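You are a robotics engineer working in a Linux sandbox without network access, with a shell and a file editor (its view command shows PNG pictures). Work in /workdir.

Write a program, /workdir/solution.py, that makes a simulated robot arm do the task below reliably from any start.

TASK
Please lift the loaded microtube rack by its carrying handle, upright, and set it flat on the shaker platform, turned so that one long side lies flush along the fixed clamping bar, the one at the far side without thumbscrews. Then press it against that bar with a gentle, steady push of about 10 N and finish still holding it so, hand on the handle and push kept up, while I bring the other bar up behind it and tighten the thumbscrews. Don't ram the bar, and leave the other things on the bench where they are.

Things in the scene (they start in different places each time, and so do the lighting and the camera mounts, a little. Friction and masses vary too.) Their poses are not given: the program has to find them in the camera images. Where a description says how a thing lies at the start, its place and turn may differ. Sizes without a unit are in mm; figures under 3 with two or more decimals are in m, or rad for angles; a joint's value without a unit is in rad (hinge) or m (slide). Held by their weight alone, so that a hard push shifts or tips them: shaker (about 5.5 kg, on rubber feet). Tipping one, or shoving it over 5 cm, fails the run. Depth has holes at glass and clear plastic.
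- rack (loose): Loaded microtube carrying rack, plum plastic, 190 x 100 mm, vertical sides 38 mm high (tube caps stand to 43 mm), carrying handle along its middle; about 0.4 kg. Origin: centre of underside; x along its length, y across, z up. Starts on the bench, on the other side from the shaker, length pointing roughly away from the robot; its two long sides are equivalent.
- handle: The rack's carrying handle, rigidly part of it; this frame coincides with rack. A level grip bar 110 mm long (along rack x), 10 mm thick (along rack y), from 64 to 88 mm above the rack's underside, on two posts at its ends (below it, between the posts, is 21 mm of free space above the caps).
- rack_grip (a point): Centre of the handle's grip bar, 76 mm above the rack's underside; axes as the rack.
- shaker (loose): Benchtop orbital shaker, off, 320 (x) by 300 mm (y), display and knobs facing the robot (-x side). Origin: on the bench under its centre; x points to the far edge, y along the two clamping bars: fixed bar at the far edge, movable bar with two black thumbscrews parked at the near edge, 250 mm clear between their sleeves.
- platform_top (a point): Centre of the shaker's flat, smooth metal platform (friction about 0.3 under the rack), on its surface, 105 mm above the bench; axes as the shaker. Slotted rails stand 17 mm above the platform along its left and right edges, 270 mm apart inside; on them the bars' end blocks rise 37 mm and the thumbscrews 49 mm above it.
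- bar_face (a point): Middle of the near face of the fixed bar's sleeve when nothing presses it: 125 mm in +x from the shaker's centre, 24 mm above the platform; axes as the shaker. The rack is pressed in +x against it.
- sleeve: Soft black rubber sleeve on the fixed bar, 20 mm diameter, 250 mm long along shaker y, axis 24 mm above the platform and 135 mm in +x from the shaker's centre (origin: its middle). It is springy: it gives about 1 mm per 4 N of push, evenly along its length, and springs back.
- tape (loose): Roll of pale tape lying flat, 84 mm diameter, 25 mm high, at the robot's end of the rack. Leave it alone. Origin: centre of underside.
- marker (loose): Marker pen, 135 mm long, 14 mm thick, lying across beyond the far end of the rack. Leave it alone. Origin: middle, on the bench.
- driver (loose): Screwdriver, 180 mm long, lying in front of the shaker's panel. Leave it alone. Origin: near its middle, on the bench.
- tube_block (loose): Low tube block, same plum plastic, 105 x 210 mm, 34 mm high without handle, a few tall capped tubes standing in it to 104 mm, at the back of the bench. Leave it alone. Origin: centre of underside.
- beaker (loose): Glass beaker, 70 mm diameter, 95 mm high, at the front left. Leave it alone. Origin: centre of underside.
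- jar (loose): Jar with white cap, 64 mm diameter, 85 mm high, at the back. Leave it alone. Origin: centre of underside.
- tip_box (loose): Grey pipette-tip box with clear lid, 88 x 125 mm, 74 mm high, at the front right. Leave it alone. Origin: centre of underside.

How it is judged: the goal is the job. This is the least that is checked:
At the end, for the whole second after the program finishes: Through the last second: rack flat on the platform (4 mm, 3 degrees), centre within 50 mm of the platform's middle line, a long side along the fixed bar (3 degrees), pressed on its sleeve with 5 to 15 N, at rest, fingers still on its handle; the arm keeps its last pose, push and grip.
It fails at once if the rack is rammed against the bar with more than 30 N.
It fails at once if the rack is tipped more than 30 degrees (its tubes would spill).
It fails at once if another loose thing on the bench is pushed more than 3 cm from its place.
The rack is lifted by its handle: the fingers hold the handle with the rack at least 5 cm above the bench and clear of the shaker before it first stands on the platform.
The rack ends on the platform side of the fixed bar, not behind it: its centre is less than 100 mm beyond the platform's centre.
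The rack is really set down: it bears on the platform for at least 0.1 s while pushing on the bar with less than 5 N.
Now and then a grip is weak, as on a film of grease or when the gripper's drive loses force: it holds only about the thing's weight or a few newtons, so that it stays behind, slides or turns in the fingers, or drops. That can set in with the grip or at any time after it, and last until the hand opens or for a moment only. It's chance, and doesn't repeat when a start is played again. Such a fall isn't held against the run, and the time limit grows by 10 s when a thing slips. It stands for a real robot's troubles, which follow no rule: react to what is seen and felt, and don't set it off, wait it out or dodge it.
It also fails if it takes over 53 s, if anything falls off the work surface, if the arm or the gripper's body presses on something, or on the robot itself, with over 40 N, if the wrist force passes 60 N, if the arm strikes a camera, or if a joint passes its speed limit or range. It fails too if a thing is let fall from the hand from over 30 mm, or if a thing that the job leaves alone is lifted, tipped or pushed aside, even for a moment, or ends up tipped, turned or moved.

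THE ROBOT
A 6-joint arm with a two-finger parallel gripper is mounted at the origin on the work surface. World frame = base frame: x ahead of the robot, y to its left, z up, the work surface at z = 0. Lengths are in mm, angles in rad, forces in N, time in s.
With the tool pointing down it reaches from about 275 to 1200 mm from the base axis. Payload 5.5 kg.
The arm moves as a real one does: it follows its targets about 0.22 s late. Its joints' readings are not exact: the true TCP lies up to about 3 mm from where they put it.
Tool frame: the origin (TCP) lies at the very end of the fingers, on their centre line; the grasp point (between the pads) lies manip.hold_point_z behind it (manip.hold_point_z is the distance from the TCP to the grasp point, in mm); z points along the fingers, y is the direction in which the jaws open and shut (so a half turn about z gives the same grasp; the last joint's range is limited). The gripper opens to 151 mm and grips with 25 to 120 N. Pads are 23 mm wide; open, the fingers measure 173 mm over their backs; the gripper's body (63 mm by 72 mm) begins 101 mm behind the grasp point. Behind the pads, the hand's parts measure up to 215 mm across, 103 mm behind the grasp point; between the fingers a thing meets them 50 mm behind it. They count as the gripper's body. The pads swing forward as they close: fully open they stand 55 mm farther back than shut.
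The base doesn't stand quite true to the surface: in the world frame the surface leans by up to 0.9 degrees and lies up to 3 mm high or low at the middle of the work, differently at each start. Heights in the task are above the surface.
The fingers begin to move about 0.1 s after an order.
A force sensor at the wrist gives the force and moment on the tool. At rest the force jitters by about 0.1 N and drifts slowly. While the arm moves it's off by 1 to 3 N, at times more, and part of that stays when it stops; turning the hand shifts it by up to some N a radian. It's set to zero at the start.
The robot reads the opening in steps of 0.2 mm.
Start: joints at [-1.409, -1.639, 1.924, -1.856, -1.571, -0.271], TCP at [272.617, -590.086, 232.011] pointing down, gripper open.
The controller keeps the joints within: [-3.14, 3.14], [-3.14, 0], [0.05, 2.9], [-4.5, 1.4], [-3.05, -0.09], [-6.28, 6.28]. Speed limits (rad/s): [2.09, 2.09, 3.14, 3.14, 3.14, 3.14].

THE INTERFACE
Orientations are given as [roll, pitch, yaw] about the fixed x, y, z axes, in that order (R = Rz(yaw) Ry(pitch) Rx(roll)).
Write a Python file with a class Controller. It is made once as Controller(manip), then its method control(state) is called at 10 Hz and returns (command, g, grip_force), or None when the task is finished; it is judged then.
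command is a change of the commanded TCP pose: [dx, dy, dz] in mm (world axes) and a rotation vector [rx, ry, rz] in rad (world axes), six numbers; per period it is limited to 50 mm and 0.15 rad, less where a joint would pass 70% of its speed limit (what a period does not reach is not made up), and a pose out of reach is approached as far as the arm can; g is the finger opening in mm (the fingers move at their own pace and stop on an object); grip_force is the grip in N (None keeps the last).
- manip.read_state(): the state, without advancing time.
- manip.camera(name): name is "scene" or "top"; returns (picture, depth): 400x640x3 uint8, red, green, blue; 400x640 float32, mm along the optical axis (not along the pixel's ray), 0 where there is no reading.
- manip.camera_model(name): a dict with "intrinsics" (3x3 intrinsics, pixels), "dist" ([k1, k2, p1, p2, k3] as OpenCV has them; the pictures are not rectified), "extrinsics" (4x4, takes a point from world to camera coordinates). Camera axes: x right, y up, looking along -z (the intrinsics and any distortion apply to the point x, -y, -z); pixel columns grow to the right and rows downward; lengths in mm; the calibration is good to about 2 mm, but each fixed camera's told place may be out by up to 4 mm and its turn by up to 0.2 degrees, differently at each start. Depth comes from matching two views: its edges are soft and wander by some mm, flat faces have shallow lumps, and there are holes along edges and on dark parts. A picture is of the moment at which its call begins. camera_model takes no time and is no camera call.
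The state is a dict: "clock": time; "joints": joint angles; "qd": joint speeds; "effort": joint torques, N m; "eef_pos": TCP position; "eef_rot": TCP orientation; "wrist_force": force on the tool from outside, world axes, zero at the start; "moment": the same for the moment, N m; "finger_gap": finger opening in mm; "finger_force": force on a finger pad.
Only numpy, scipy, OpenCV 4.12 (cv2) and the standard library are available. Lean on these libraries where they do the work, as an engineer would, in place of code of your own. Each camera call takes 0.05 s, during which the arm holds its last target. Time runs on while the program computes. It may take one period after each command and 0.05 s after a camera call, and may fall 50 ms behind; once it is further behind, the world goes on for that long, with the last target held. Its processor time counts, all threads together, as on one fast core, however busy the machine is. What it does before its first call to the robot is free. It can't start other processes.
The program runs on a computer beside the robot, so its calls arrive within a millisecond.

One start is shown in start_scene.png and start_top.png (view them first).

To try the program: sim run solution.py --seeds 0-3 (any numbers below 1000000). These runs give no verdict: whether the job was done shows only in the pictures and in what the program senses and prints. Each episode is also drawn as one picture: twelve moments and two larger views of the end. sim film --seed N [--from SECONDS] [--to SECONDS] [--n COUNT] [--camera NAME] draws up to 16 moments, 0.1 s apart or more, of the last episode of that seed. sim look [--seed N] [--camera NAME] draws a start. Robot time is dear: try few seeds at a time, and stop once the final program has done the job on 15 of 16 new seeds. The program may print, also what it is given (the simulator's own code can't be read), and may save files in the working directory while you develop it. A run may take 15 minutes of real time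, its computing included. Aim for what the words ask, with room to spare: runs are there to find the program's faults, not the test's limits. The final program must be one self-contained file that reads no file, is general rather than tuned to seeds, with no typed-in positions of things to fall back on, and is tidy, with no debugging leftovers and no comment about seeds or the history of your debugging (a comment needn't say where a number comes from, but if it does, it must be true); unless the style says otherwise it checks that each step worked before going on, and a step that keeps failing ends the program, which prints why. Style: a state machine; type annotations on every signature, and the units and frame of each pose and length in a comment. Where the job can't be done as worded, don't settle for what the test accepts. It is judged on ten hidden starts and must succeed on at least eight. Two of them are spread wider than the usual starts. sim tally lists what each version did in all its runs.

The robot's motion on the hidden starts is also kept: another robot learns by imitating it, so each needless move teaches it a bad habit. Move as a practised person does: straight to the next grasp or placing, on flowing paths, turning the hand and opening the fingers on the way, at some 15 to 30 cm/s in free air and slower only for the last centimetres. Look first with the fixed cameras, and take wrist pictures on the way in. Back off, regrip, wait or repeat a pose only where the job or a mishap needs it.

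View /workdir/start_scene.png

View /workdir/start_top.png

```bash
cd /workdir; ls -la; sim --help; sim run --help; python3 -c "import matplotlib; print('mpl')"; nproc
```

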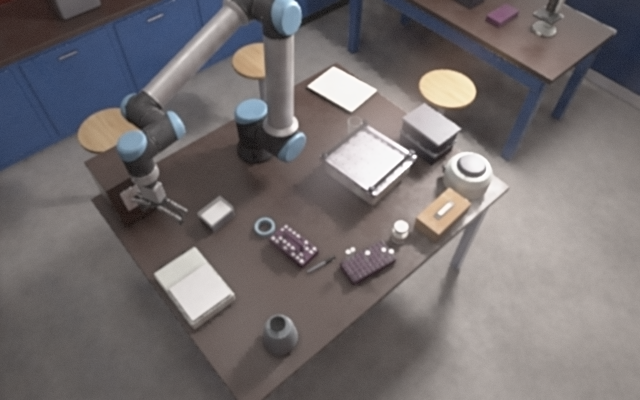

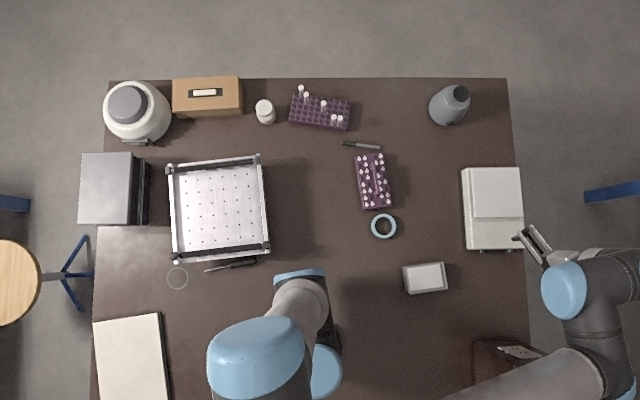

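```text
total 672
drwxr-xr-x  3 agent agent   4096 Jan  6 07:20 .
drwxr-xr-x 23 root  root    4096 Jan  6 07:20 ..
drwxr-xr-x  2 agent agent   4096 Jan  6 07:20 pics
-rw-r--r--  1 agent agent 329143 Jan  1  1970 start_scene.png
-rw-r--r--  1 agent agent 342914 Jan  1  1970 start_top.png
usage: sim [-h] {run,look,film,tally} ...

positional arguments:
  {run,look,film,tally}

options:
  -h, --help            show this help message and exit
usage: sim run [-h] [--seeds SEEDS] [--film] program

positional arguments:
  program

options:
  -h, --help     show this help message and exit
  --seeds SEEDS
  --film
4
Traceback (most recent call last):
  File "<string>", line 1, in <module>
    import matplotlib; print('mpl')
    ^^^^^^^^^^^^^^^^^
ModuleNotFoundError: No module named 'matplotlib'
```

```bash
cd /workdir; mkdir -p data; cat > cap.py <<'E'
import numpy as np, pickle, os, time
class Controller:
    def __init__(s, manip):
        s.m=manip
    def control(s, st):
        d={'st':st,'hp':s.m.hold_point_z}
        for c in ('scene','top'):
            d[c]=[s.m.camera(c) for _ in range(3)]; d[c+'_m']=s.m.camera_model(c)
        n=len(os.listdir('data'))
        pickle.dump(d,open(f'data/{n}.pkl','wb'))
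        print(n, st, s.m.hold_point_z, d['top_m'], d['scene_m'], [a for a in dir(s.m) if a[0]!='_'])
        return None
E
sim run cap.py --seeds 0-0; sim look --help; sim film --help; ls data pics
```

```text
seed 0: ran (1.6 s)
  peaks (forces smoothed over 0.04 s; joint_speed as a share of its limit): {'wrist_N': 0.07, 'joint_speed': 0.0}
  printed:
    0 {'clock': 0.0, 'joints': array([-1.40900726, -1.63870383,  1.92421361, -1.85629728, -1.57080106,
           -0.2710184 ]), 'qd': array([ 0.00062607, -0.00019021, -0.00033242, -0.00064504,  0.00027146,
           -0.00023254]), 'effort': array([-3.07470026e-01, -3.92949462e+01, -4.73528391e+01, -4.56985507e+00,
           -1.51699464e-02,  2.93519437e-03]), 'eef_pos': array([ 272.61057699, -590.07883626,  232.00385509]), 'eef_rot': array([ 3.14159046e+00,  9.77364988e-06, -1.13798886e+00]), 'wrist_force': array([0., 0., 0.]), 'moment': array([-6.73817462e-05, -9.48082696e-04,  5.73505083e-04]), 'finger_force': 0.0, 'finger_gap': 150.72} 18.0 {'intrinsics': array([[361.31522434,   0.        , 317.44501693],
           [  0.        , 361.31522434, 194.65185118],
           [  0.        ,   0.        ,   1.        ]]), 'dist': array([-0.0469817,  0.       ,  0.       ,  0.       ,  0.       ]), 'extrinsics': array([[-5.89836882e-03, -9.99962183e-01, -6.39070985e-03,
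            -2.21099757e+01],
           [ 9.88771445e-01, -6.78641021e-03,  1.49281524e-01,
            -5.19433589e+02],
           [-1.49319249e-01, -5.43843393e-03,  9.88774082e-01,
            -1.19325019e+03],
           [ 0.00000000e+00,  0.00000000e+00,  0.00000000e+00,
             1.00000000e+00]])} {'intrinsics': array([[488.04290124,   0.        , 323.33922402],
           [  0.        , 488.04290124, 197.16961099],
           [  0.        ,   0.        ,   1.        ]]), 'dist': array([-0.04411674,  0.        ,  0.        ,  0.        ,  0.        ]), 'extrinsics': array([[ 6.70653895e-01,  7.41734103e-01,  7.33982900e-03,
            -3.27598313e+02],
           [-5.99070218e-01,  5.35773330e-01,  5.95030934e-01,
             2.42960636e+02],
           [ 4.37422252e-01, -4.03456887e-01,  8.03669282e-01,
            -2.37899995e+03],
           [ 0.00000000e+00,  0.00000000e+00,  0.00000000e+00,
             1.00000000e+00]])} ['Unreachable', 'camera', 'camera_model', 'hold_point_z', 'read_state']
1 run
usage: sim look [-h] [--seed SEED] [--camera CAMERA]

options:
  -h, --help       show this help message and exit
  --seed SEED
  --camera CAMERA
usage: sim film [-h] [--seed SEED] [--from START] [--to STOP] [--n N]
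                [--camera CAMERA]

options:
  -h, --help       show this help message and exit
  --seed SEED
  --from START
  --to STOP
  --n N
  --camera CAMERA
data:
0.pkl

pics:
```

```bash
cd /workdir; sed -i "s/print(n, st.*/print(n)/" cap.py; sim run cap.py --seeds 1-11 | grep -v peaks | tr '\n' ' '; cat > v.py <<'E'
import pickle,numpy as np,cv2
ims=[cv2.cvtColor(pickle.load(open(f'data/{i}.pkl','rb'))['top'][0][0],cv2.COLOR_RGB2BGR) for i in range(12)]
cv2.imwrite('o.png',np.vstack([np.hstack(ims[i*3:i*3+3]) for i in range(4)]))
E
python3 v.py
```

View /workdir/o.png

```text
seed 1: ran (1.6 s)   printed:     3 seed 2: ran (1.6 s)   printed:     4 seed 3: ran (1.6 s)   printed:     1 seed 4: ran (1.6 s)   printed:     2 seed 5: ran (1.6 s)   printed:     5 seed 6: ran (1.6 s)   printed:     6 seed 7: ran (1.6 s)   printed:     7 seed 8: ran (1.6 s)   printed:     8 seed 9: ran (1.6 s)   printed:     10 seed 10: ran (1.6 s)   printed:     11 seed 11: ran (1.6 s)   printed:     9 11 run
```

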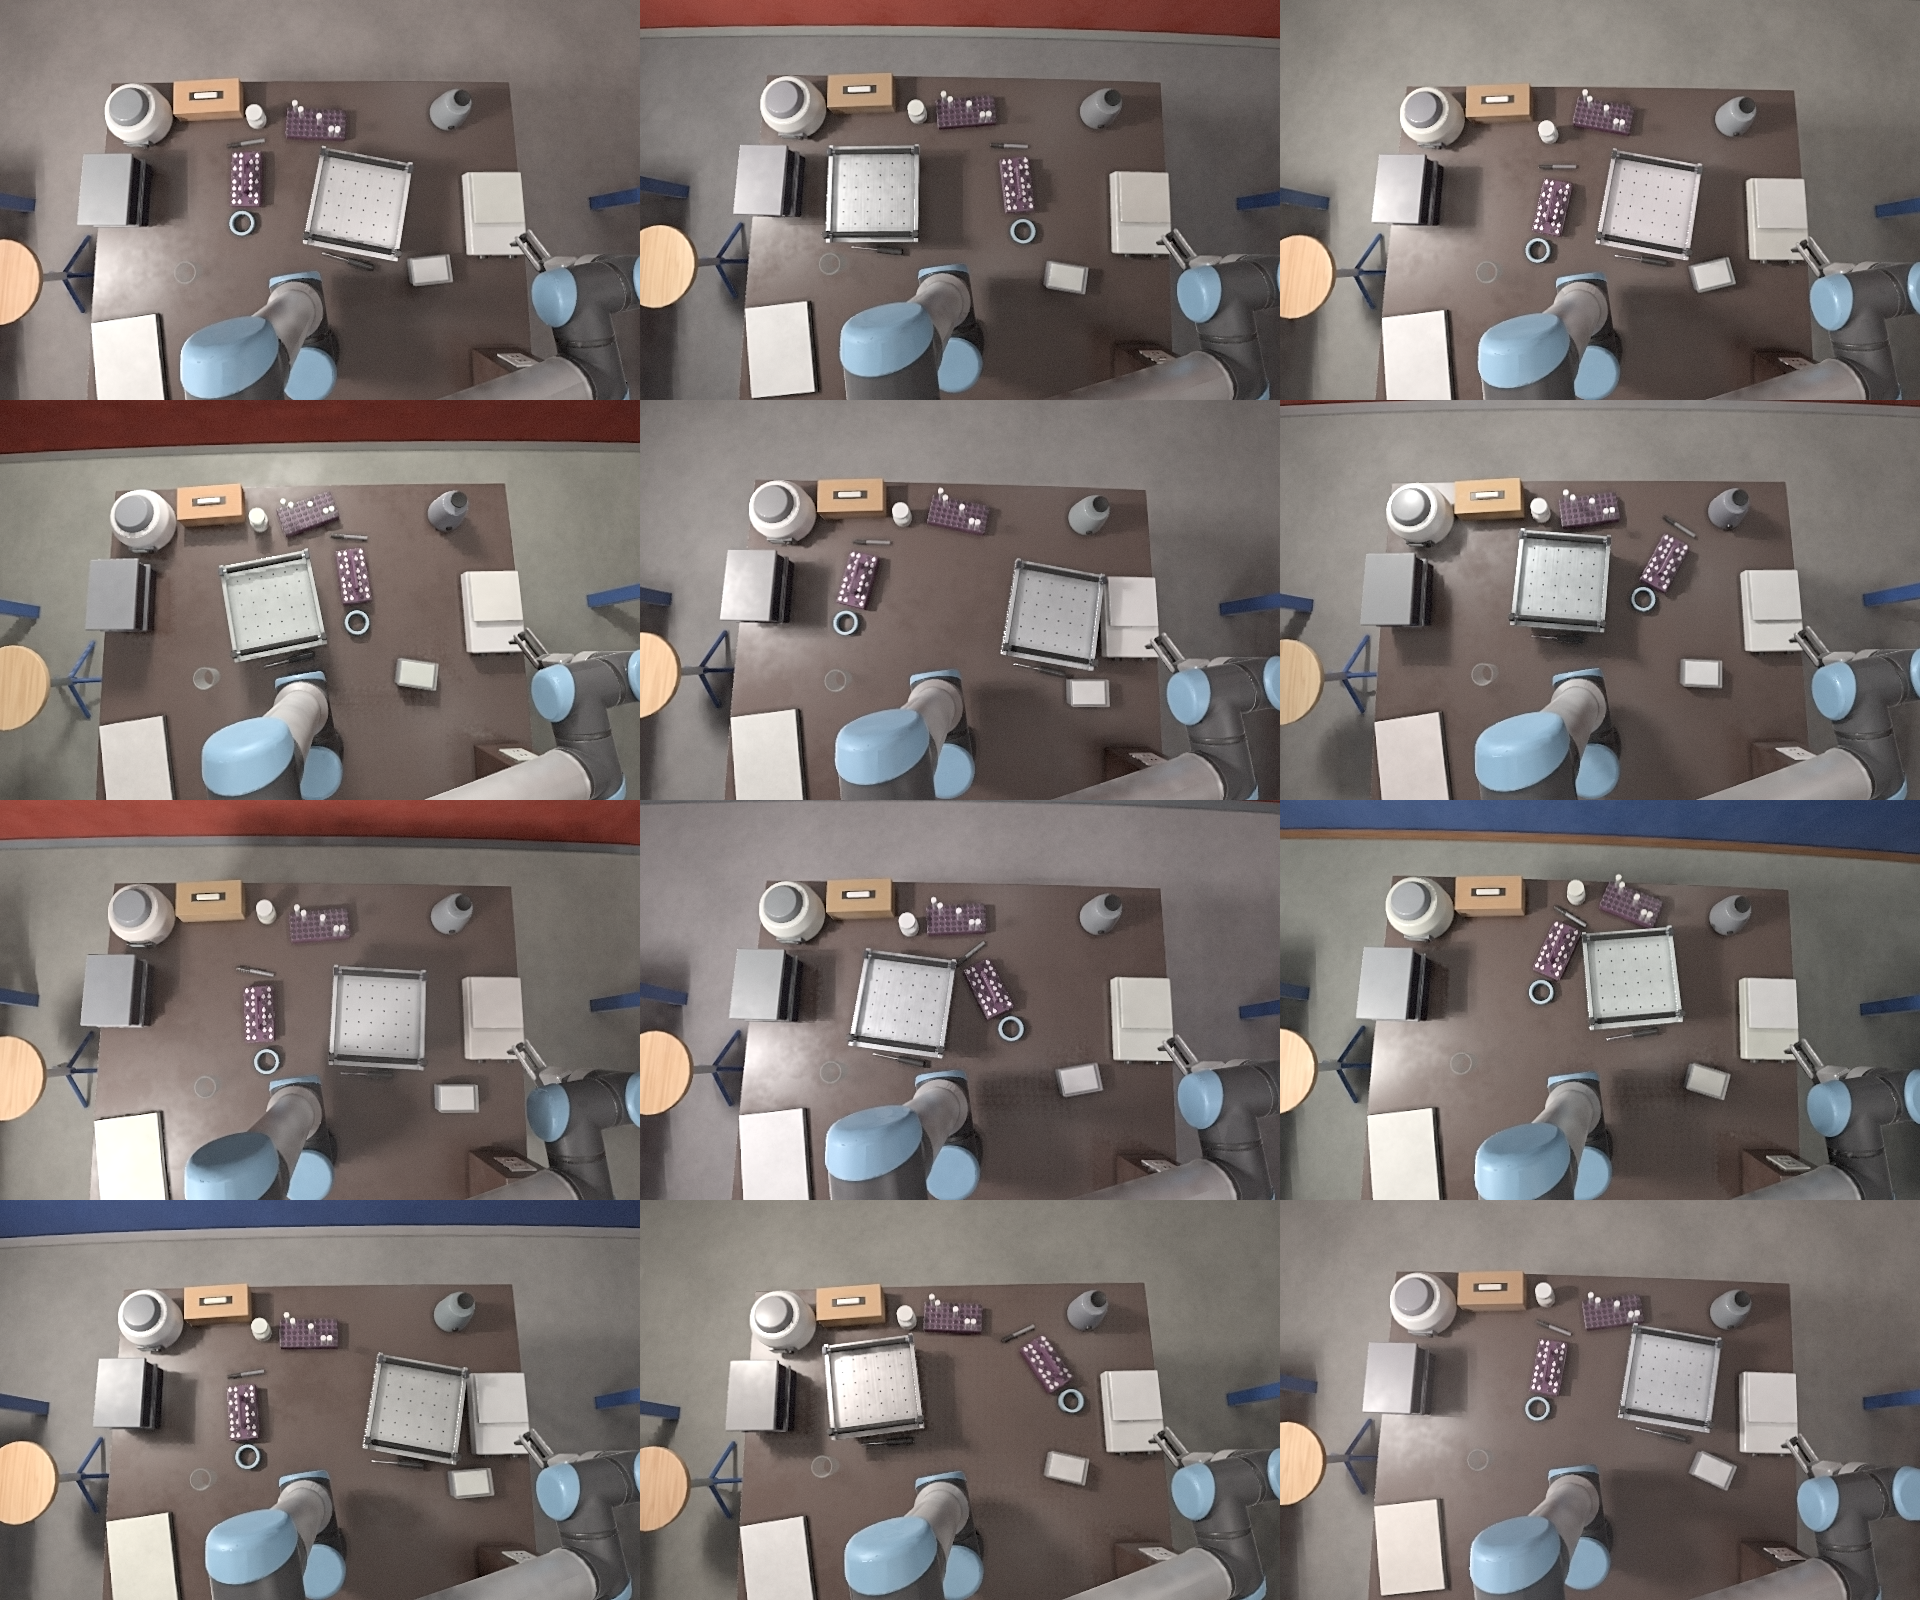

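```bash
cd /workdir; cat > lib.py <<'E'
import pickle,numpy as np,cv2
def load(i): return pickle.load(open(f'data/{i}.pkl','rb'))
def cloud(depth,m):
    v,u=np.mgrid[:400,:640]
    n=cv2.undistortPoints(np.stack([u,v],-1).reshape(-1,1,2).astype(np.float32),m['intrinsics'],m['dist']).reshape(400,640,2)
    pc=np.stack([n[...,0]*depth,-n[...,1]*depth,-depth],-1)
    T=np.linalg.inv(m['extrinsics'])
    return pc@T[:3,:3].T+T[:3,3]
E
cat > v.py <<'E'
from lib import *
rows=[]
for i in (0,10):
  d=load(i)
  for c in ('top','scene'):
    im,dp=d[c][0]; P=cloud(dp,d[c+'_m']); print(np.linalg.inv(d[c+'_m']['extrinsics'])[:3,3])
    z=np.clip((P[...,2]+10)/170*255,0,255).astype(np.uint8); col=cv2.applyColorMap(z,cv2.COLORMAP_TURBO); col[dp==0]=0
    sl=np.s_[80:280,200:440] if c=='top' else np.s_[110:310,220:460]
    rows.append(np.hstack([cv2.resize(x[sl],None,fx=4,fy=4,interpolation=cv2.INTER_NEAREST if k else cv2.INTER_CUBIC) for k,x in enumerate((im[...,::-1],col))]))
    ds=np.array([x[1] for x in d[c]]); ok=(ds>0).all(0)&(np.abs(P[...,2])<200); print(c,np.median(ds.std(0)[ok]))
cv2.imwrite('o.png',np.vstack(rows[:2]));cv2.imwrite('o2.png',np.vstack(rows[2:]))
E
python3 v.py
```

View /workdir/o.png

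```text
[ 335.29546603  -32.12364127 1257.25539727]
top 1.9671879
[1405.88308141 -847.00490157 1769.76460317]
scene 5.85093
[ 340.92322708   -6.1030093  1281.92914362]
top 2.03266
[1431.77696499 -816.90873717 1742.18415697]
scene 5.7199707
```

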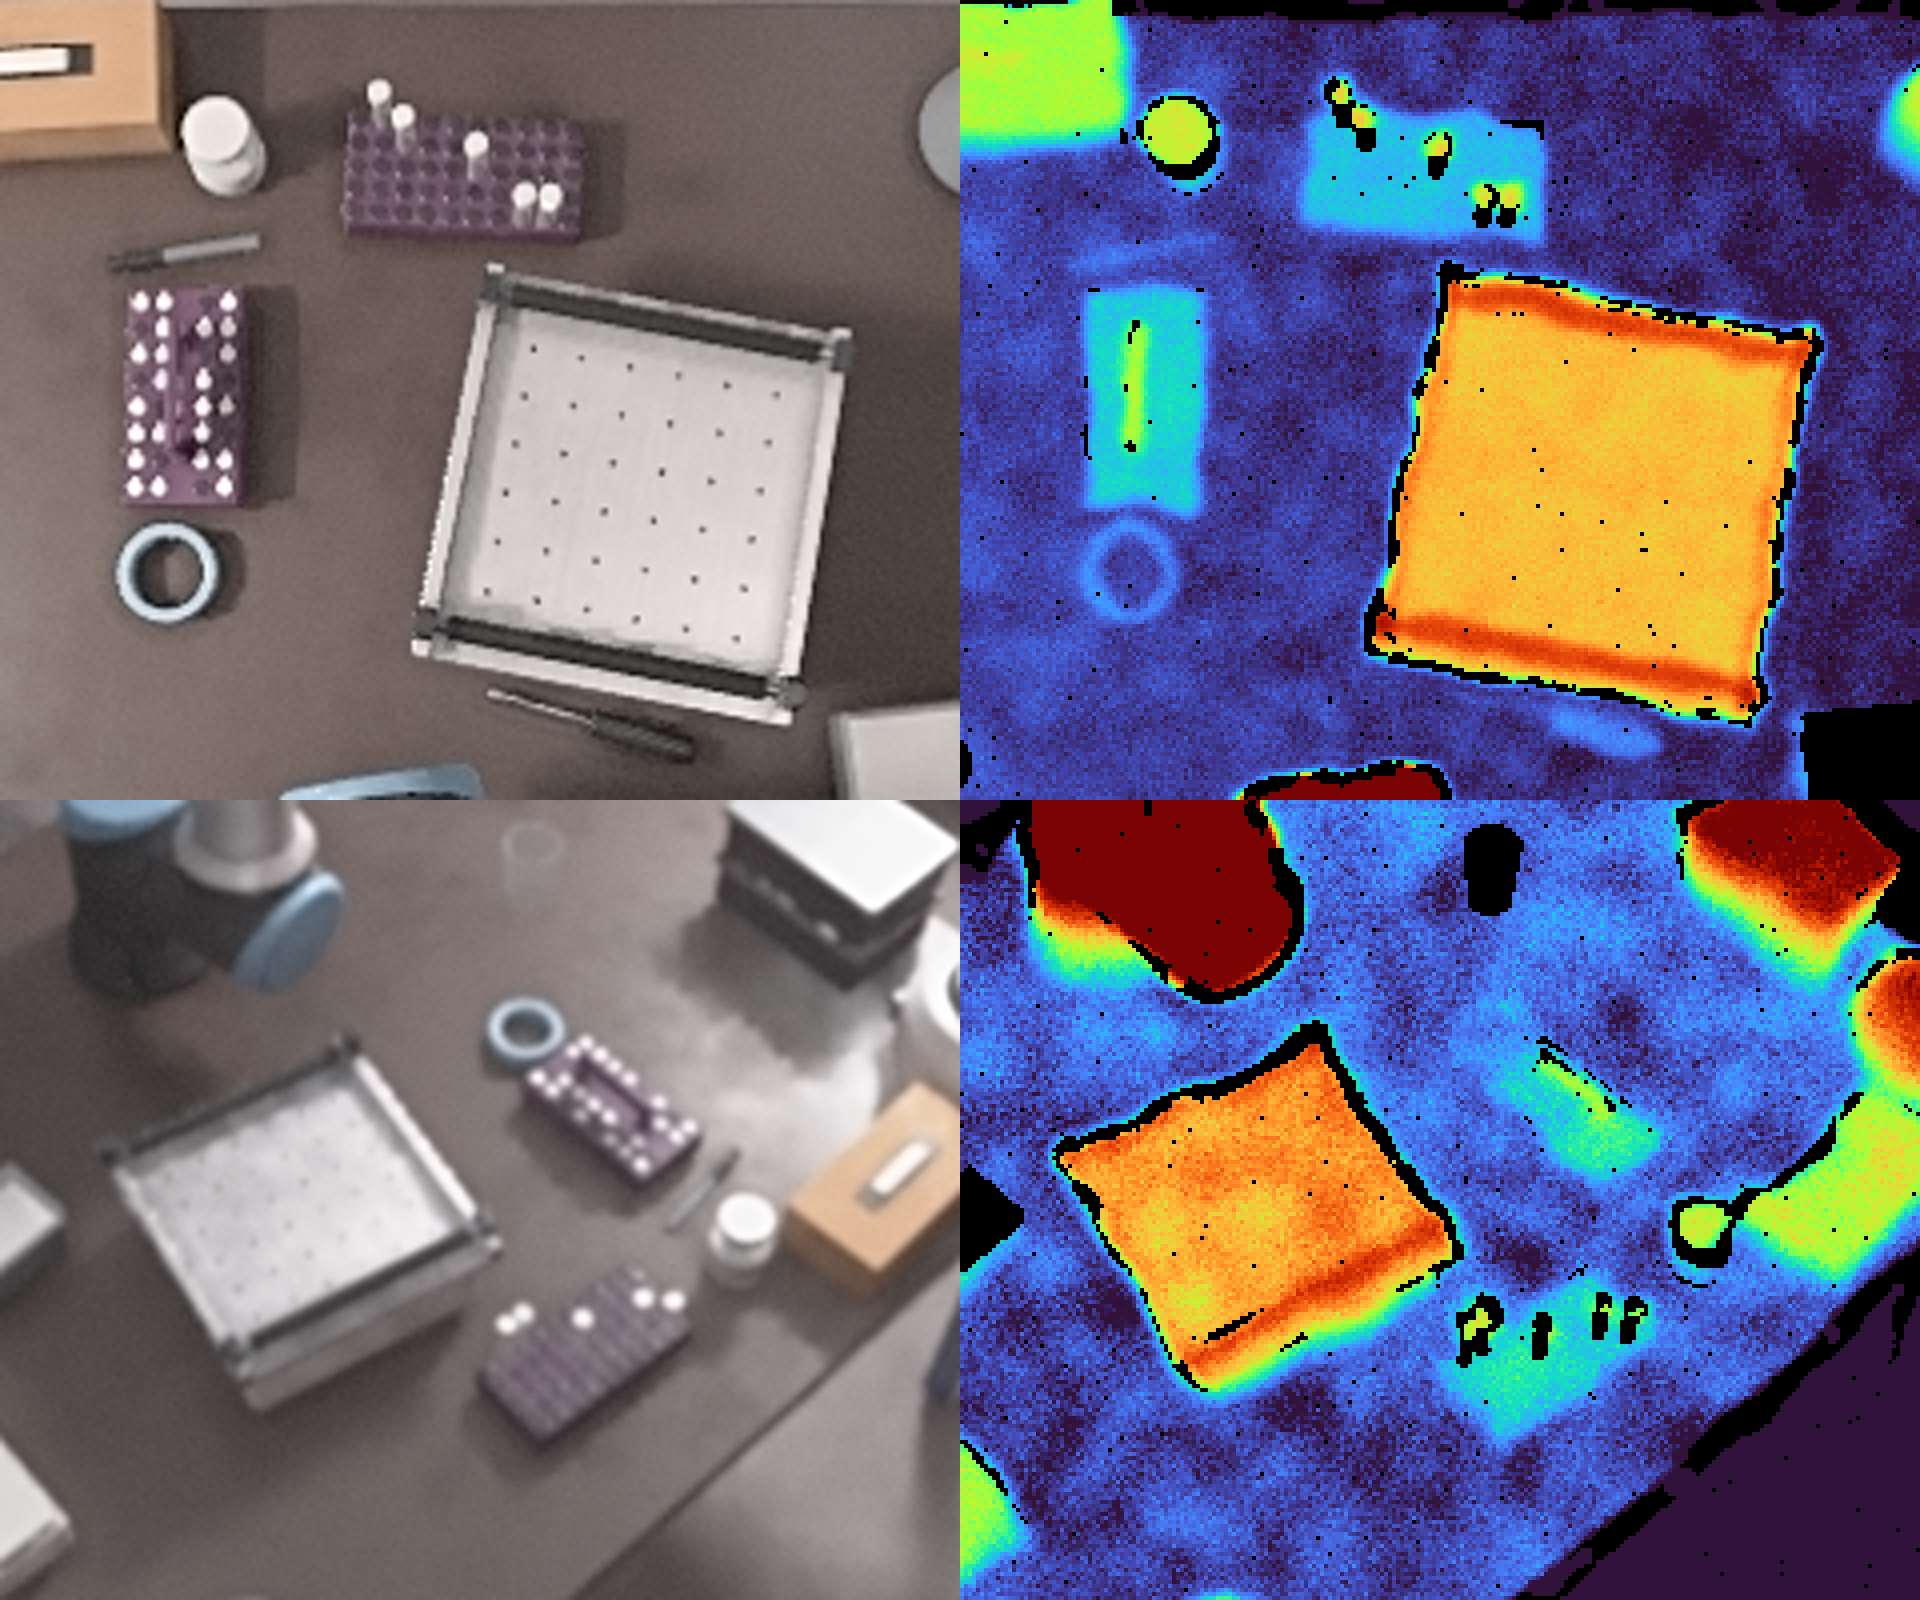

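```bash
cd /workdir; cat > v.py <<'E'
from lib import *
ims=[]
for i in (0,4,8,5):
    d=load(i); im,dp=d['top'][0]; P=cloud(dp,d['top_m'])
    ok=(dp>0)&(abs(P[...,2])<25)&(P[...,0]>100)&(P[...,0]<900)&(abs(P[...,1])<600)
    p=P[ok]
    for t in (15,8,5):
        c=np.linalg.lstsq(np.c_[p[:,:2],np.ones(len(p))],p[:,2],rcond=None)[0]; p=p[abs(p[:,2]-p[:,:2]@c[:2]-c[2])<t]
    h=P[...,2]-P[...,:2]@c[:2]-c[2]
    d2=d['scene'][0][1]; Q=cloud(d2,d['scene_m']); q=Q[(d2>0)&(abs(Q[...,2])<35)&(Q[...,0]>100)&(Q[...,0]<900)&(abs(Q[...,1])<600)]
    for t in (20,14,12):
        c2=np.linalg.lstsq(np.c_[q[:,:2],np.ones(len(q))],q[:,2],rcond=None)[0]; q=q[abs(q[:,2]-q[:,:2]@c2[:2]-c2[2])<t]
    print(np.degrees(c[:2]),c@[550,0,1],np.degrees(c2[:2]),c2@[550,0,1])
    if i==0:
      for (u,v) in [(495,195),(495,240),(450,110),(110,190),(138,110),(205,105),(360,200),(246,180),(495,365),(295,285)]: print((u,v),P[v,u].round(),h[v,u].round())
    col=cv2.applyColorMap(np.clip(h/250*255,0,255).astype(np.uint8),cv2.COLORMAP_TURBO); col[dp==0]=0
    ims.append(col)
cv2.imwrite('o.png',np.vstack([np.hstack(ims[:2]),np.hstack(ims[2:])]))
E
python3 v.py
```

View /workdir/o.png

```text
[-0.00919874  0.57217887] -1.6922376806361312 [-0.25068204  0.66734596] 6.811273711825825
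(495, 195) [ 510. -624.   63.] 71.0
(495, 240) [ 360. -617.   54.] 61.0
(450, 110) [ 794. -474.  105.] 111.0
(110, 190) [519. 622. 165.] 160.0
(138, 110) [787. 561. 148.] 144.0
(205, 105) [831. 363.  75.] 73.0
(360, 200) [ 491. -163.  102.] 105.0
(246, 180) [570. 218.  49.] 48.0
(495, 365) [  -5. -541.  162.] 169.0
(295, 285) [242.  34. 284.] 286.0
[0.30855357 0.57613593] 3.2691586724038144 [0.36581527 0.87517672] -3.082011929881851
[-0.26689166 -0.01153037] 2.4202754005131775 [ 0.16851386 -0.28932562] -13.084804548892203
[0.00755438 0.77412907] -0.40844223515937583 [0.04798277 0.63968532] -9.45471998672578
```

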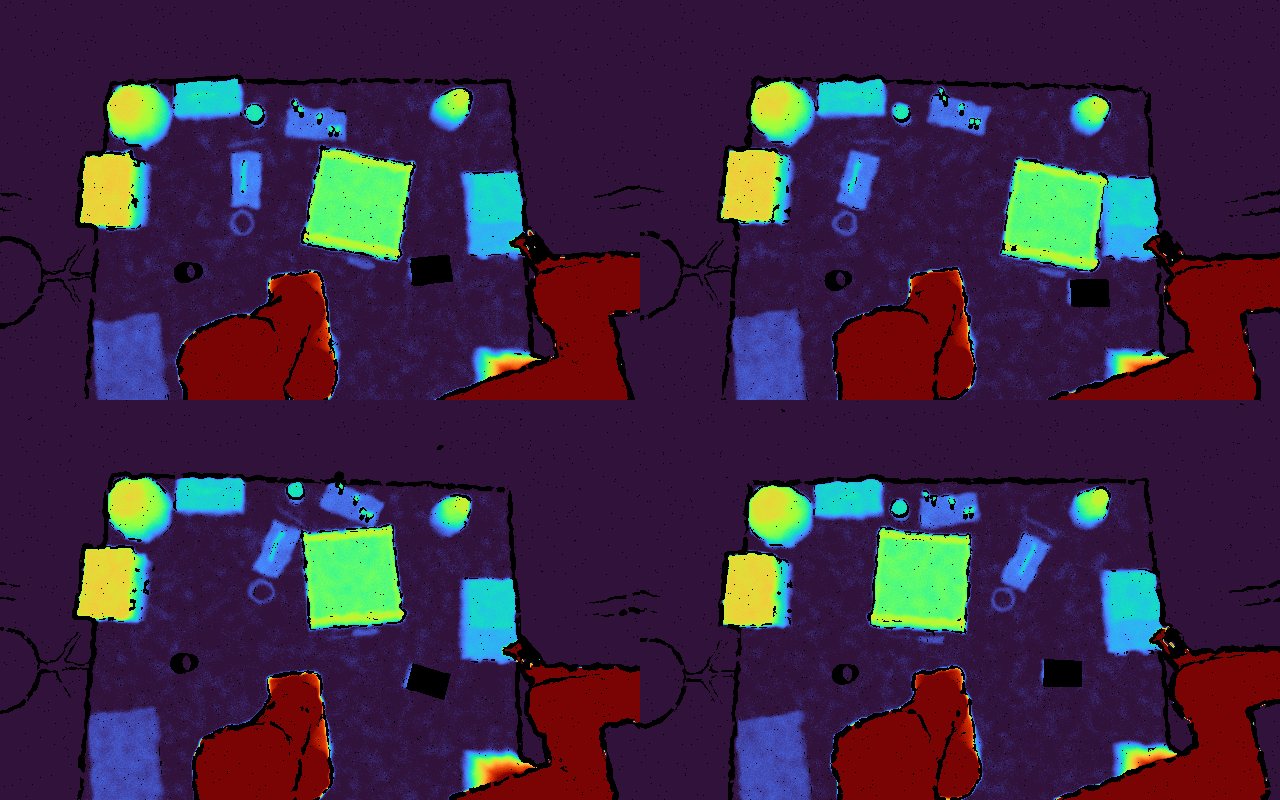

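```bash
cd /workdir; cat > head.py <<'E'
"""Carry the microtube rack to the shaker, set it down and hold it against the fixed bar.

Units: mm, rad, N, s. Poses are in the world (robot base) frame unless a comment says otherwise.
The bench frame has its origin under the base and its z axis along the bench's normal.
"""
from __future__ import annotations

from dataclasses import dataclass
from enum import Enum, auto
from typing import Any, Callable

import cv2
import numpy as np
from scipy.optimize import least_squares
from scipy.spatial.transform import Rotation
from scipy.special import expit

State = dict[str, Any]
Command = tuple[np.ndarray, float, float]

# Rack, mm in the rack frame (origin: centre of the underside).
RACK_HALF = (95.0, 50.0)
RACK_TOP = 40.0                 # between the body's top and the caps
HANDLE_HALF = (55.0, 5.0)
HANDLE_TOP = 88.0
GRIP_HEIGHT = 76.0

# Shaker, mm in the shaker frame (origin: on the bench under its centre).
SHAKER_HALF = (160.0, 150.0)
PLATFORM_HEIGHT = 105.0
RAIL_INSIDE = 135.0             # |y| of the rails' inner faces
RAIL_RISE = 17.0                # above the platform
BAR_X = 135.0                   # |x| of both bars' axes
BAR_HEIGHT = 129.0
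BAR_RADIUS = 10.0
SHAKER_TOP = 154.0              # top of the thumbscrews

# Part of the bench that is searched, mm in the bench frame.
AREA_MIN = np.array([150.0, -700.0])
AREA_MAX = np.array([1000.0, 700.0])
CELL = 6.0                      # mm, cell of the search grid


class JobFailed(Exception):
    """A step cannot be done; the message says why."""


@dataclass(frozen=True)
class Pose:
    """A frame given in a parent frame: origin in mm, and orientation."""
    pos: np.ndarray
    rot: Rotation

    @staticmethod
    def planar(x: float, y: float, yaw: float, z: float = 0.0) -> Pose:
        """A level frame at x, y, z (mm, parent frame), turned by yaw (rad)."""
        return Pose(np.array([x, y, z]), Rotation.from_euler("z", yaw))

    def __mul__(self, child: Pose) -> Pose:
        return Pose(self.to_parent(child.pos), self.rot * child.rot)

    def to_parent(self, points: np.ndarray) -> np.ndarray:
        """Points (mm) from this frame into the parent frame."""
        return points @ self.rot.as_matrix().T + self.pos

    def to_local(self, points: np.ndarray) -> np.ndarray:
        """Points (mm) from the parent frame into this frame."""
        return (points - self.pos) @ self.rot.as_matrix()

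    def shifted(self, offset: np.ndarray) -> Pose:
        """The same orientation, moved by offset (mm, parent frame)."""
        return Pose(self.pos + offset, self.rot)

    def axis(self, index: int) -> np.ndarray:
        """Unit vector of this frame's x (0), y (1) or z (2) axis in the parent frame."""
        return self.rot.as_matrix()[:, index]


# ---------------------------------------------------------------- perception

class Camera:
    """A fixed colour and depth camera."""

    def __init__(self, manip: Any, name: str) -> None:
        model = manip.camera_model(name)
        self.manip, self.name = manip, name
        self.matrix, self.dist = np.asarray(model["intrinsics"]), np.asarray(model["dist"])
        to_world = np.linalg.inv(model["extrinsics"])
        # Camera frame in OpenCV's axes (x right, y down, z ahead), mm in the world.
        self.pose = Pose(to_world[:3, 3], Rotation.from_matrix(to_world[:3, :3] * [1, -1, -1]))
        pixels = np.mgrid[:640, :400].T.reshape(-1, 1, 2).astype(np.float32)
        rays = cv2.undistortPoints(pixels, self.matrix, self.dist).reshape(-1, 2)
        self.rays = np.c_[rays, np.ones(len(rays))]

    def capture(self) -> tuple[np.ndarray, np.ndarray]:
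        """The colour picture and the depth readings as N x 3 points (mm, world)."""
        picture, depth = self.manip.camera(self.name)
        depth = depth.reshape(-1, 1)
        return picture, self.pose.to_parent((self.rays * depth)[depth[:, 0] > 0])

    def sample(self, picture: np.ndarray, points: np.ndarray) -> np.ndarray:
        """The picture's values where an H x W x 3 grid of points (mm, world) appears in it."""
        local = self.pose.to_local(points.reshape(-1, 3))
        pixels, _ = cv2.projectPoints(local, np.zeros(3), np.zeros(3), self.matrix, self.dist)
        pixels = pixels.reshape(*points.shape[:2], 2).astype(np.float32)
        return cv2.remap(picture, pixels, None, cv2.INTER_LINEAR)


def in_area(points: np.ndarray) -> np.ndarray:
    """Those points (mm) that lie over the searched part of the bench."""
    return points[((points[:, :2] > AREA_MIN) & (points[:, :2] < AREA_MAX)).all(axis=1)]


def fit_bench(points: np.ndarray) -> Pose:
    """The bench frame in the world, from depth points (mm, world)."""
    points = in_area(points[::5])
    design = np.c_[points[:, :2], np.ones(len(points))]
    plane = np.zeros(3)
    for band in (20.0, 10.0, 6.0, 5.0):     # mm
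        near = np.abs(points[:, 2] - design @ plane) < band
        if near.sum() < 500:
            raise JobFailed("the bench is not seen")
        plane = np.linalg.lstsq(design[near], points[near, 2], rcond=None)[0]
    return Pose(np.array([0.0, 0.0, plane[2]]), Rotation.from_rotvec([plane[1], -plane[0], 0.0]))


def soft_box(x: np.ndarray, y: np.ndarray, half: tuple[float, float]) -> np.ndarray:
    """1 inside a centred rectangle (mm), 0 outside, with edges as soft as the depth's."""
    return expit((half[0] - np.abs(x)) / 2.0) * expit((half[1] - np.abs(y)) / 2.0)


def rack_relief(x: np.ndarray, y: np.ndarray) -> np.ndarray:
    """Height (mm) of the rack seen from above, at x, y (mm, rack frame)."""
    return (RACK_TOP * soft_box(x, y, RACK_HALF)
            + (HANDLE_TOP - RACK_TOP) * soft_box(x, y, HANDLE_HALF))


def shaker_relief(x: np.ndarray, y: np.ndarray) -> np.ndarray:
    """Height (mm) of the shaker seen from above, at x, y (mm, shaker frame)."""
    bars = soft_box(np.abs(x) - BAR_X, y, (BAR_RADIUS, SHAKER_HALF[1]))
    rails = soft_box(x, np.abs(y) - RAIL_INSIDE - 5.0, (SHAKER_HALF[0], 5.0))
    return (PLATFORM_HEIGHT * soft_box(x, y, SHAKER_HALF)
            + np.maximum((BAR_HEIGHT + BAR_RADIUS - PLATFORM_HEIGHT) * bars, RAIL_RISE * rails))
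E
cat > t1.py <<'E'
from lib import *
from head import *
import time
Relief=Callable
def height_map(points):
    points=in_area(points)
    shape=np.ceil((AREA_MAX-AREA_MIN)/CELL).astype(int)
    idx=np.ravel_multi_index(((points[:,:2]-AREA_MIN)/CELL).astype(int).T,shape)
    n=np.bincount(idx,minlength=shape.prod())
    return (np.bincount(idx,points[:,2],shape.prod())/np.maximum(n,1)).reshape(shape).astype(np.float32)
def search(heights,relief,half,yaws,cap):
    r=int((np.hypot(*half)+20)/CELL)
    gx,gy=np.mgrid[-r:r+1,-r:r+1]*CELL
    H=cv2.copyMakeBorder(np.clip(heights,0,cap),r,r,r,r,cv2.BORDER_CONSTANT,value=0)
    best=[]
    for yaw in yaws:
        c,s=np.cos(yaw),np.sin(yaw); x,y=c*gx+s*gy,c*gy-s*gx
        m=((abs(x)<half[0]+15)&(abs(y)<half[1]+15)).astype(np.float32)
        cost=cv2.matchTemplate(H,relief(x,y).astype(np.float32),cv2.TM_SQDIFF,mask=m)/m.sum()
        v,_,l,_=cv2.minMaxLoc(cost)
        best.append((v,*(AREA_MIN+(np.array(l[::-1])+.5)*CELL),yaw))
    return min(best)
def refine(points,relief,half,guess):
    l=Pose.planar(*guess).to_local(points)
    p=points[(abs(l[:,0])<half[0]+15)&(abs(l[:,1])<half[1]+15)]
    def res(q):
        l=Pose.planar(*q).to_local(p); return relief(l[:,0],l[:,1])-l[:,2]
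    f=least_squares(res,guess,loss='soft_l1',f_scale=5,x_scale=[1,1,.01],max_nfev=15)
    return f.x,np.mean(abs(f.fun))
class M:
    def __init__(s,d): s.d=d;s.k=0
    def camera_model(s,n): return s.d[n+'_m']
    def camera(s,n): return s.d[n][s.k]
if __name__=='__main__':
  cv2.setNumThreads(1)
  rows=[];rows2=[]
  for i in range(12):
    m=M(load(i)); cam=Camera(m,'top')
    t=time.process_time()
    pic,P=cam.capture(); b=fit_bench(P); P=in_area(b.to_local(P)); H=height_map(P); t1=time.process_time()
    s=search(H,shaker_relief,SHAKER_HALF,np.radians(np.arange(-45,46,9)),170); sq,se=refine(P,shaker_relief,SHAKER_HALF,s[1:]);t2=time.process_time()
    r=search(H,rack_relief,RACK_HALF,np.radians(np.arange(-90,90,9)),100); rq,re=refine(P,rack_relief,RACK_HALF,r[1:]);t3=time.process_time()
    print(i,np.round([s[0]**.5,*sq[:2],np.degrees(sq[2]),se],1),np.round([r[0]**.5,*rq[:2],np.degrees(rq[2]),re],1),np.round([t1-t,t2-t1,t3-t2],2))
    gx,gy=np.mgrid[120:-120:-.5,75:-75:-.5]
    im=cam.sample(pic,(b*Pose.planar(*rq)).to_parent(np.dstack([gx,gy,gx*0+38])))[...,::-1].copy()
    cv2.rectangle(im,(50,50),(250,430),(0,255,0),1); rows.append(im)
    gx,gy=np.mgrid[180:-180:-.8,180:-180:-.8]
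    im=cam.sample(pic,(b*Pose.planar(*sq)).to_parent(np.dstack([gx,gy,gx*0+129])))[...,::-1].copy()
    for x in (125,145,-125,-145): cv2.line(im,(69,int((180-x)/.8)),(381,int((180-x)/.8)),(0,255,0),1)
    rows2.append(im)
  cv2.imwrite('o.png',np.vstack([np.hstack(rows[:6]),np.hstack(rows[6:])]))
  cv2.imwrite('o2.png',np.vstack([np.hstack(rows2[k*4:k*4+4]) for k in range(3)]))
E
OMP_NUM_THREADS=1 python3 t1.py
```

View /workdir/o.png

View /workdir/o2.png

```text
0 [  22.6  484.6 -155.4  -11.3    4.6] [  9.7 580.3 224.4  -0.6   4.9] [0.03 0.05 0.09]
1 [ 20.6 491.3 282.4   2.5   6.5] [   8.2  542.4 -205.8    6.5    5.2] [0.02 0.06 0.09]
2 [  19.8  486.2 -177.7  -10.     5.3] [  7.4 481.5 155.6 -11.8   4.6] [0.02 0.05 0.09]
3 [ 20.  479.7 136.4   9.8   4.9] [   8.5  588.6 -139.7    5.5    4.7] [0.02 0.05 0.09]
4 [  28.4  449.  -346.   -10.5   88.1] [  8.8 572.  328.3 -13.    5.5] [0.02 0.07 0.09]
5 [ 26.  552.8  96.3  -4.5   4.8] [   7.5  625.8 -263.3  -29.6    4.8] [0.02 0.06 0.09]
6 [  21.1  444.9 -221.5   -2.3    5.3] [ 10.1 457.5 174.8   3.1   4.7] [0.02 0.06 0.09]
7 [ 22.5 477.1 175.3  -5.7   5.8] [   8.   546.4 -107.5   27.5    4.7] [0.02 0.06 0.09]
8 [  23.2  572.3 -139.9    6.1    4.6] [  9.4 675.3 118.1 -23.8   6. ] [0.02 0.06 0.09]
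9 [  26.5  460.2 -328.4  -11.    40.3] [  9.7 461.4 264.2   4.9   5.5] [0.02 0.06 0.09]
10 [ 24.5 554.5 262.    5.7   5.8] [  10.6  634.1 -340.1   29.4    5.8] [0.02 0.06 0.09]
11 [  19.4  553.5 -269.8   -8.5    5. ] [  7.5 592.2 146.6  -8.4   4.8] [0.02 0.05 0.09]
```

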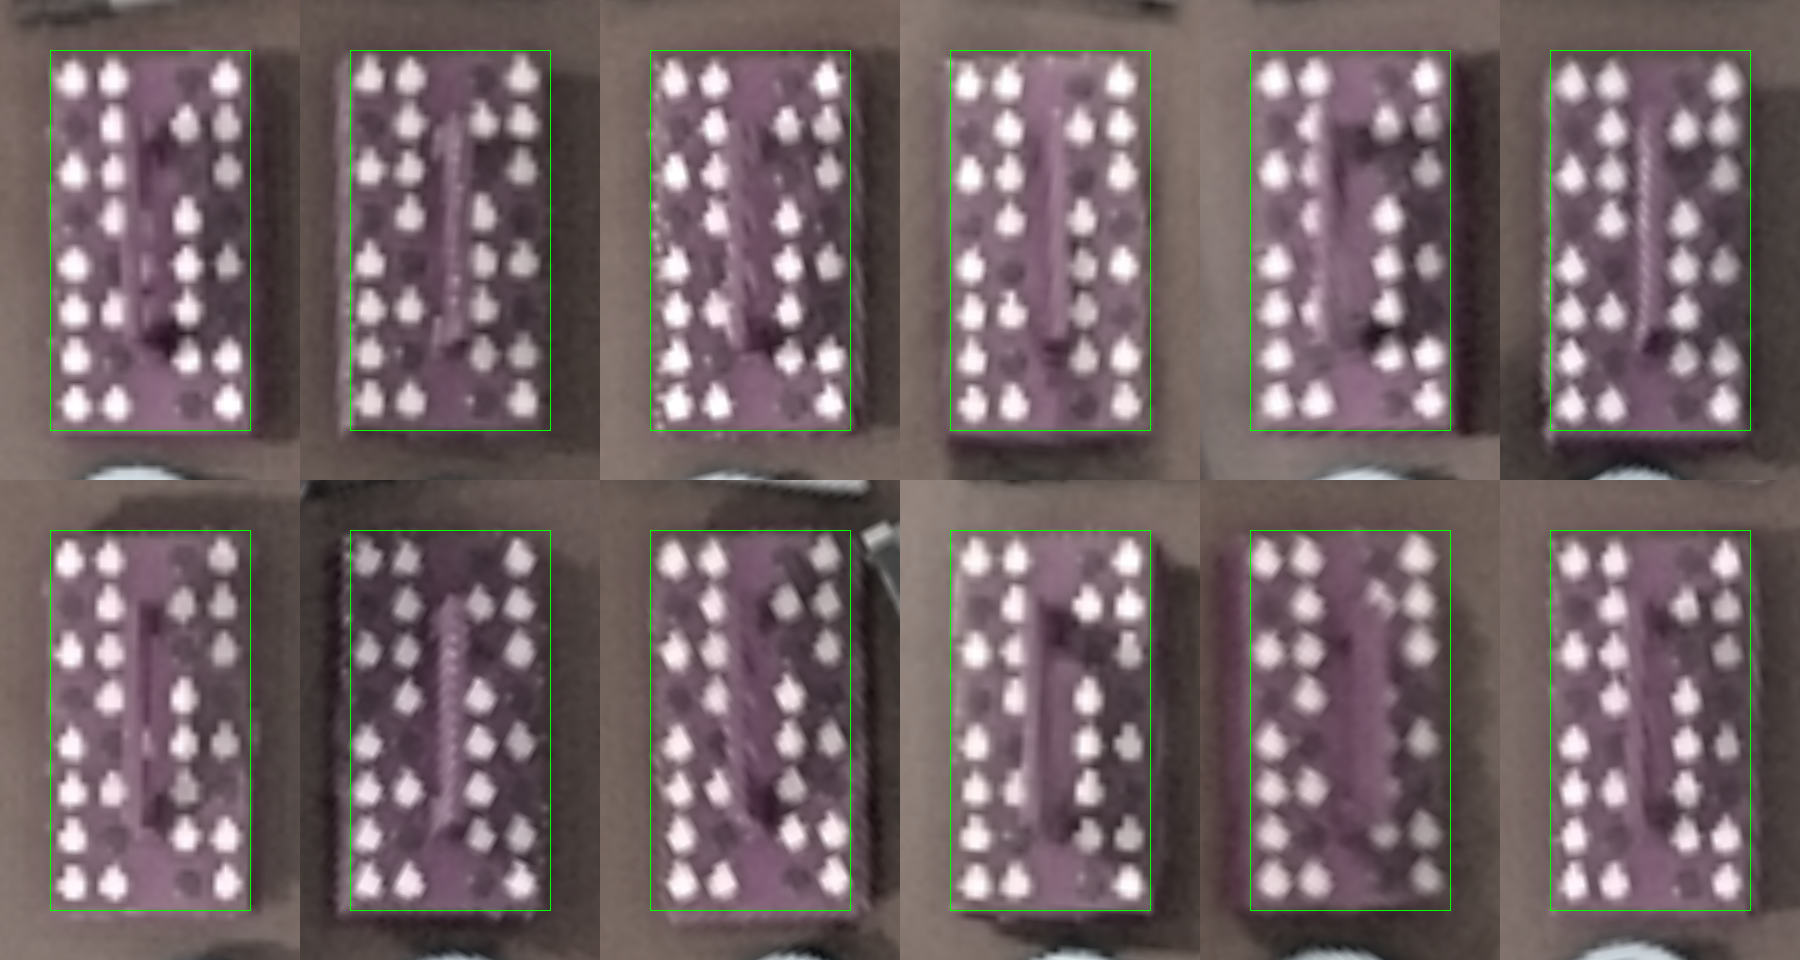

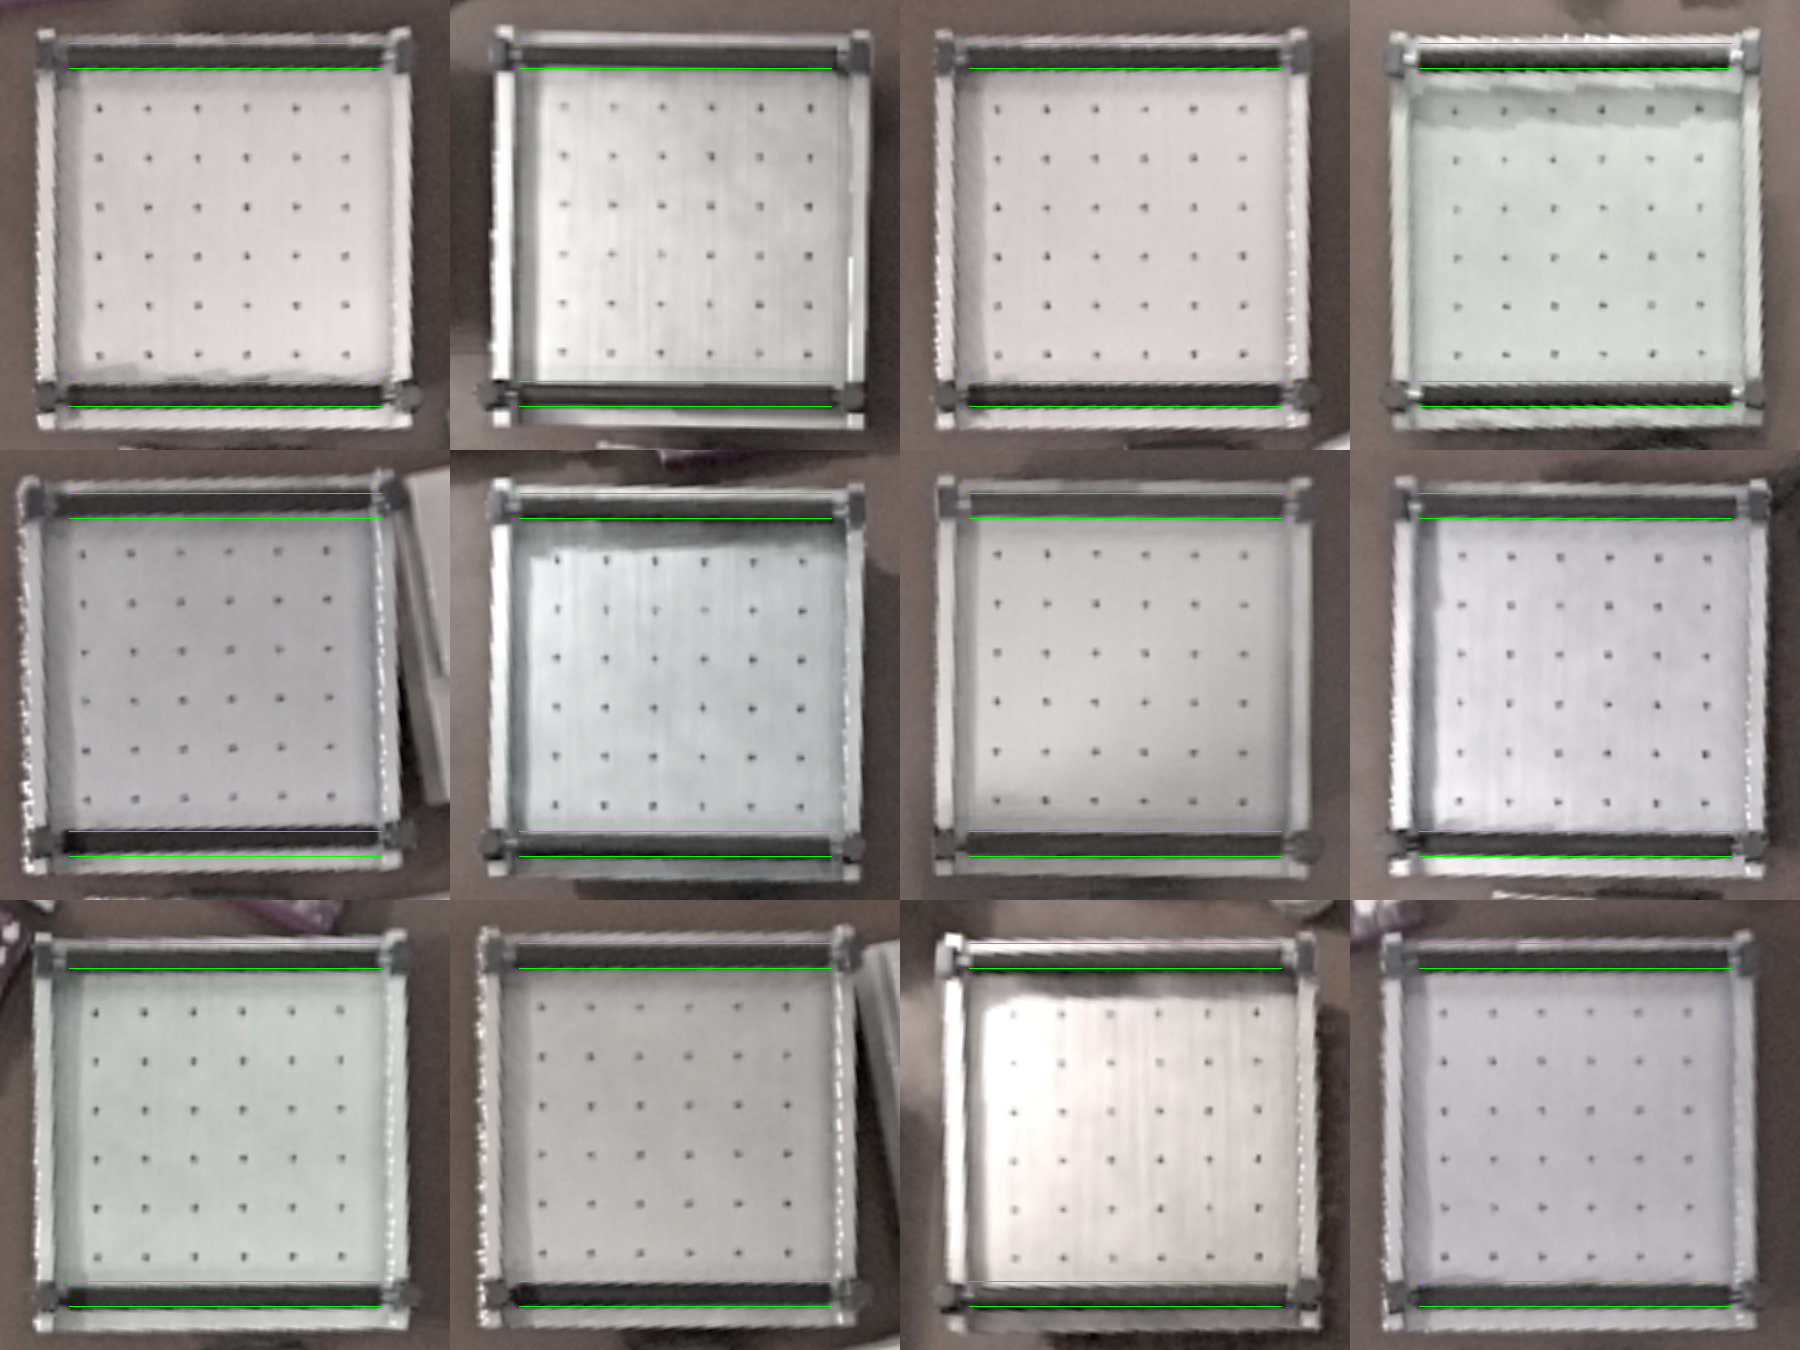

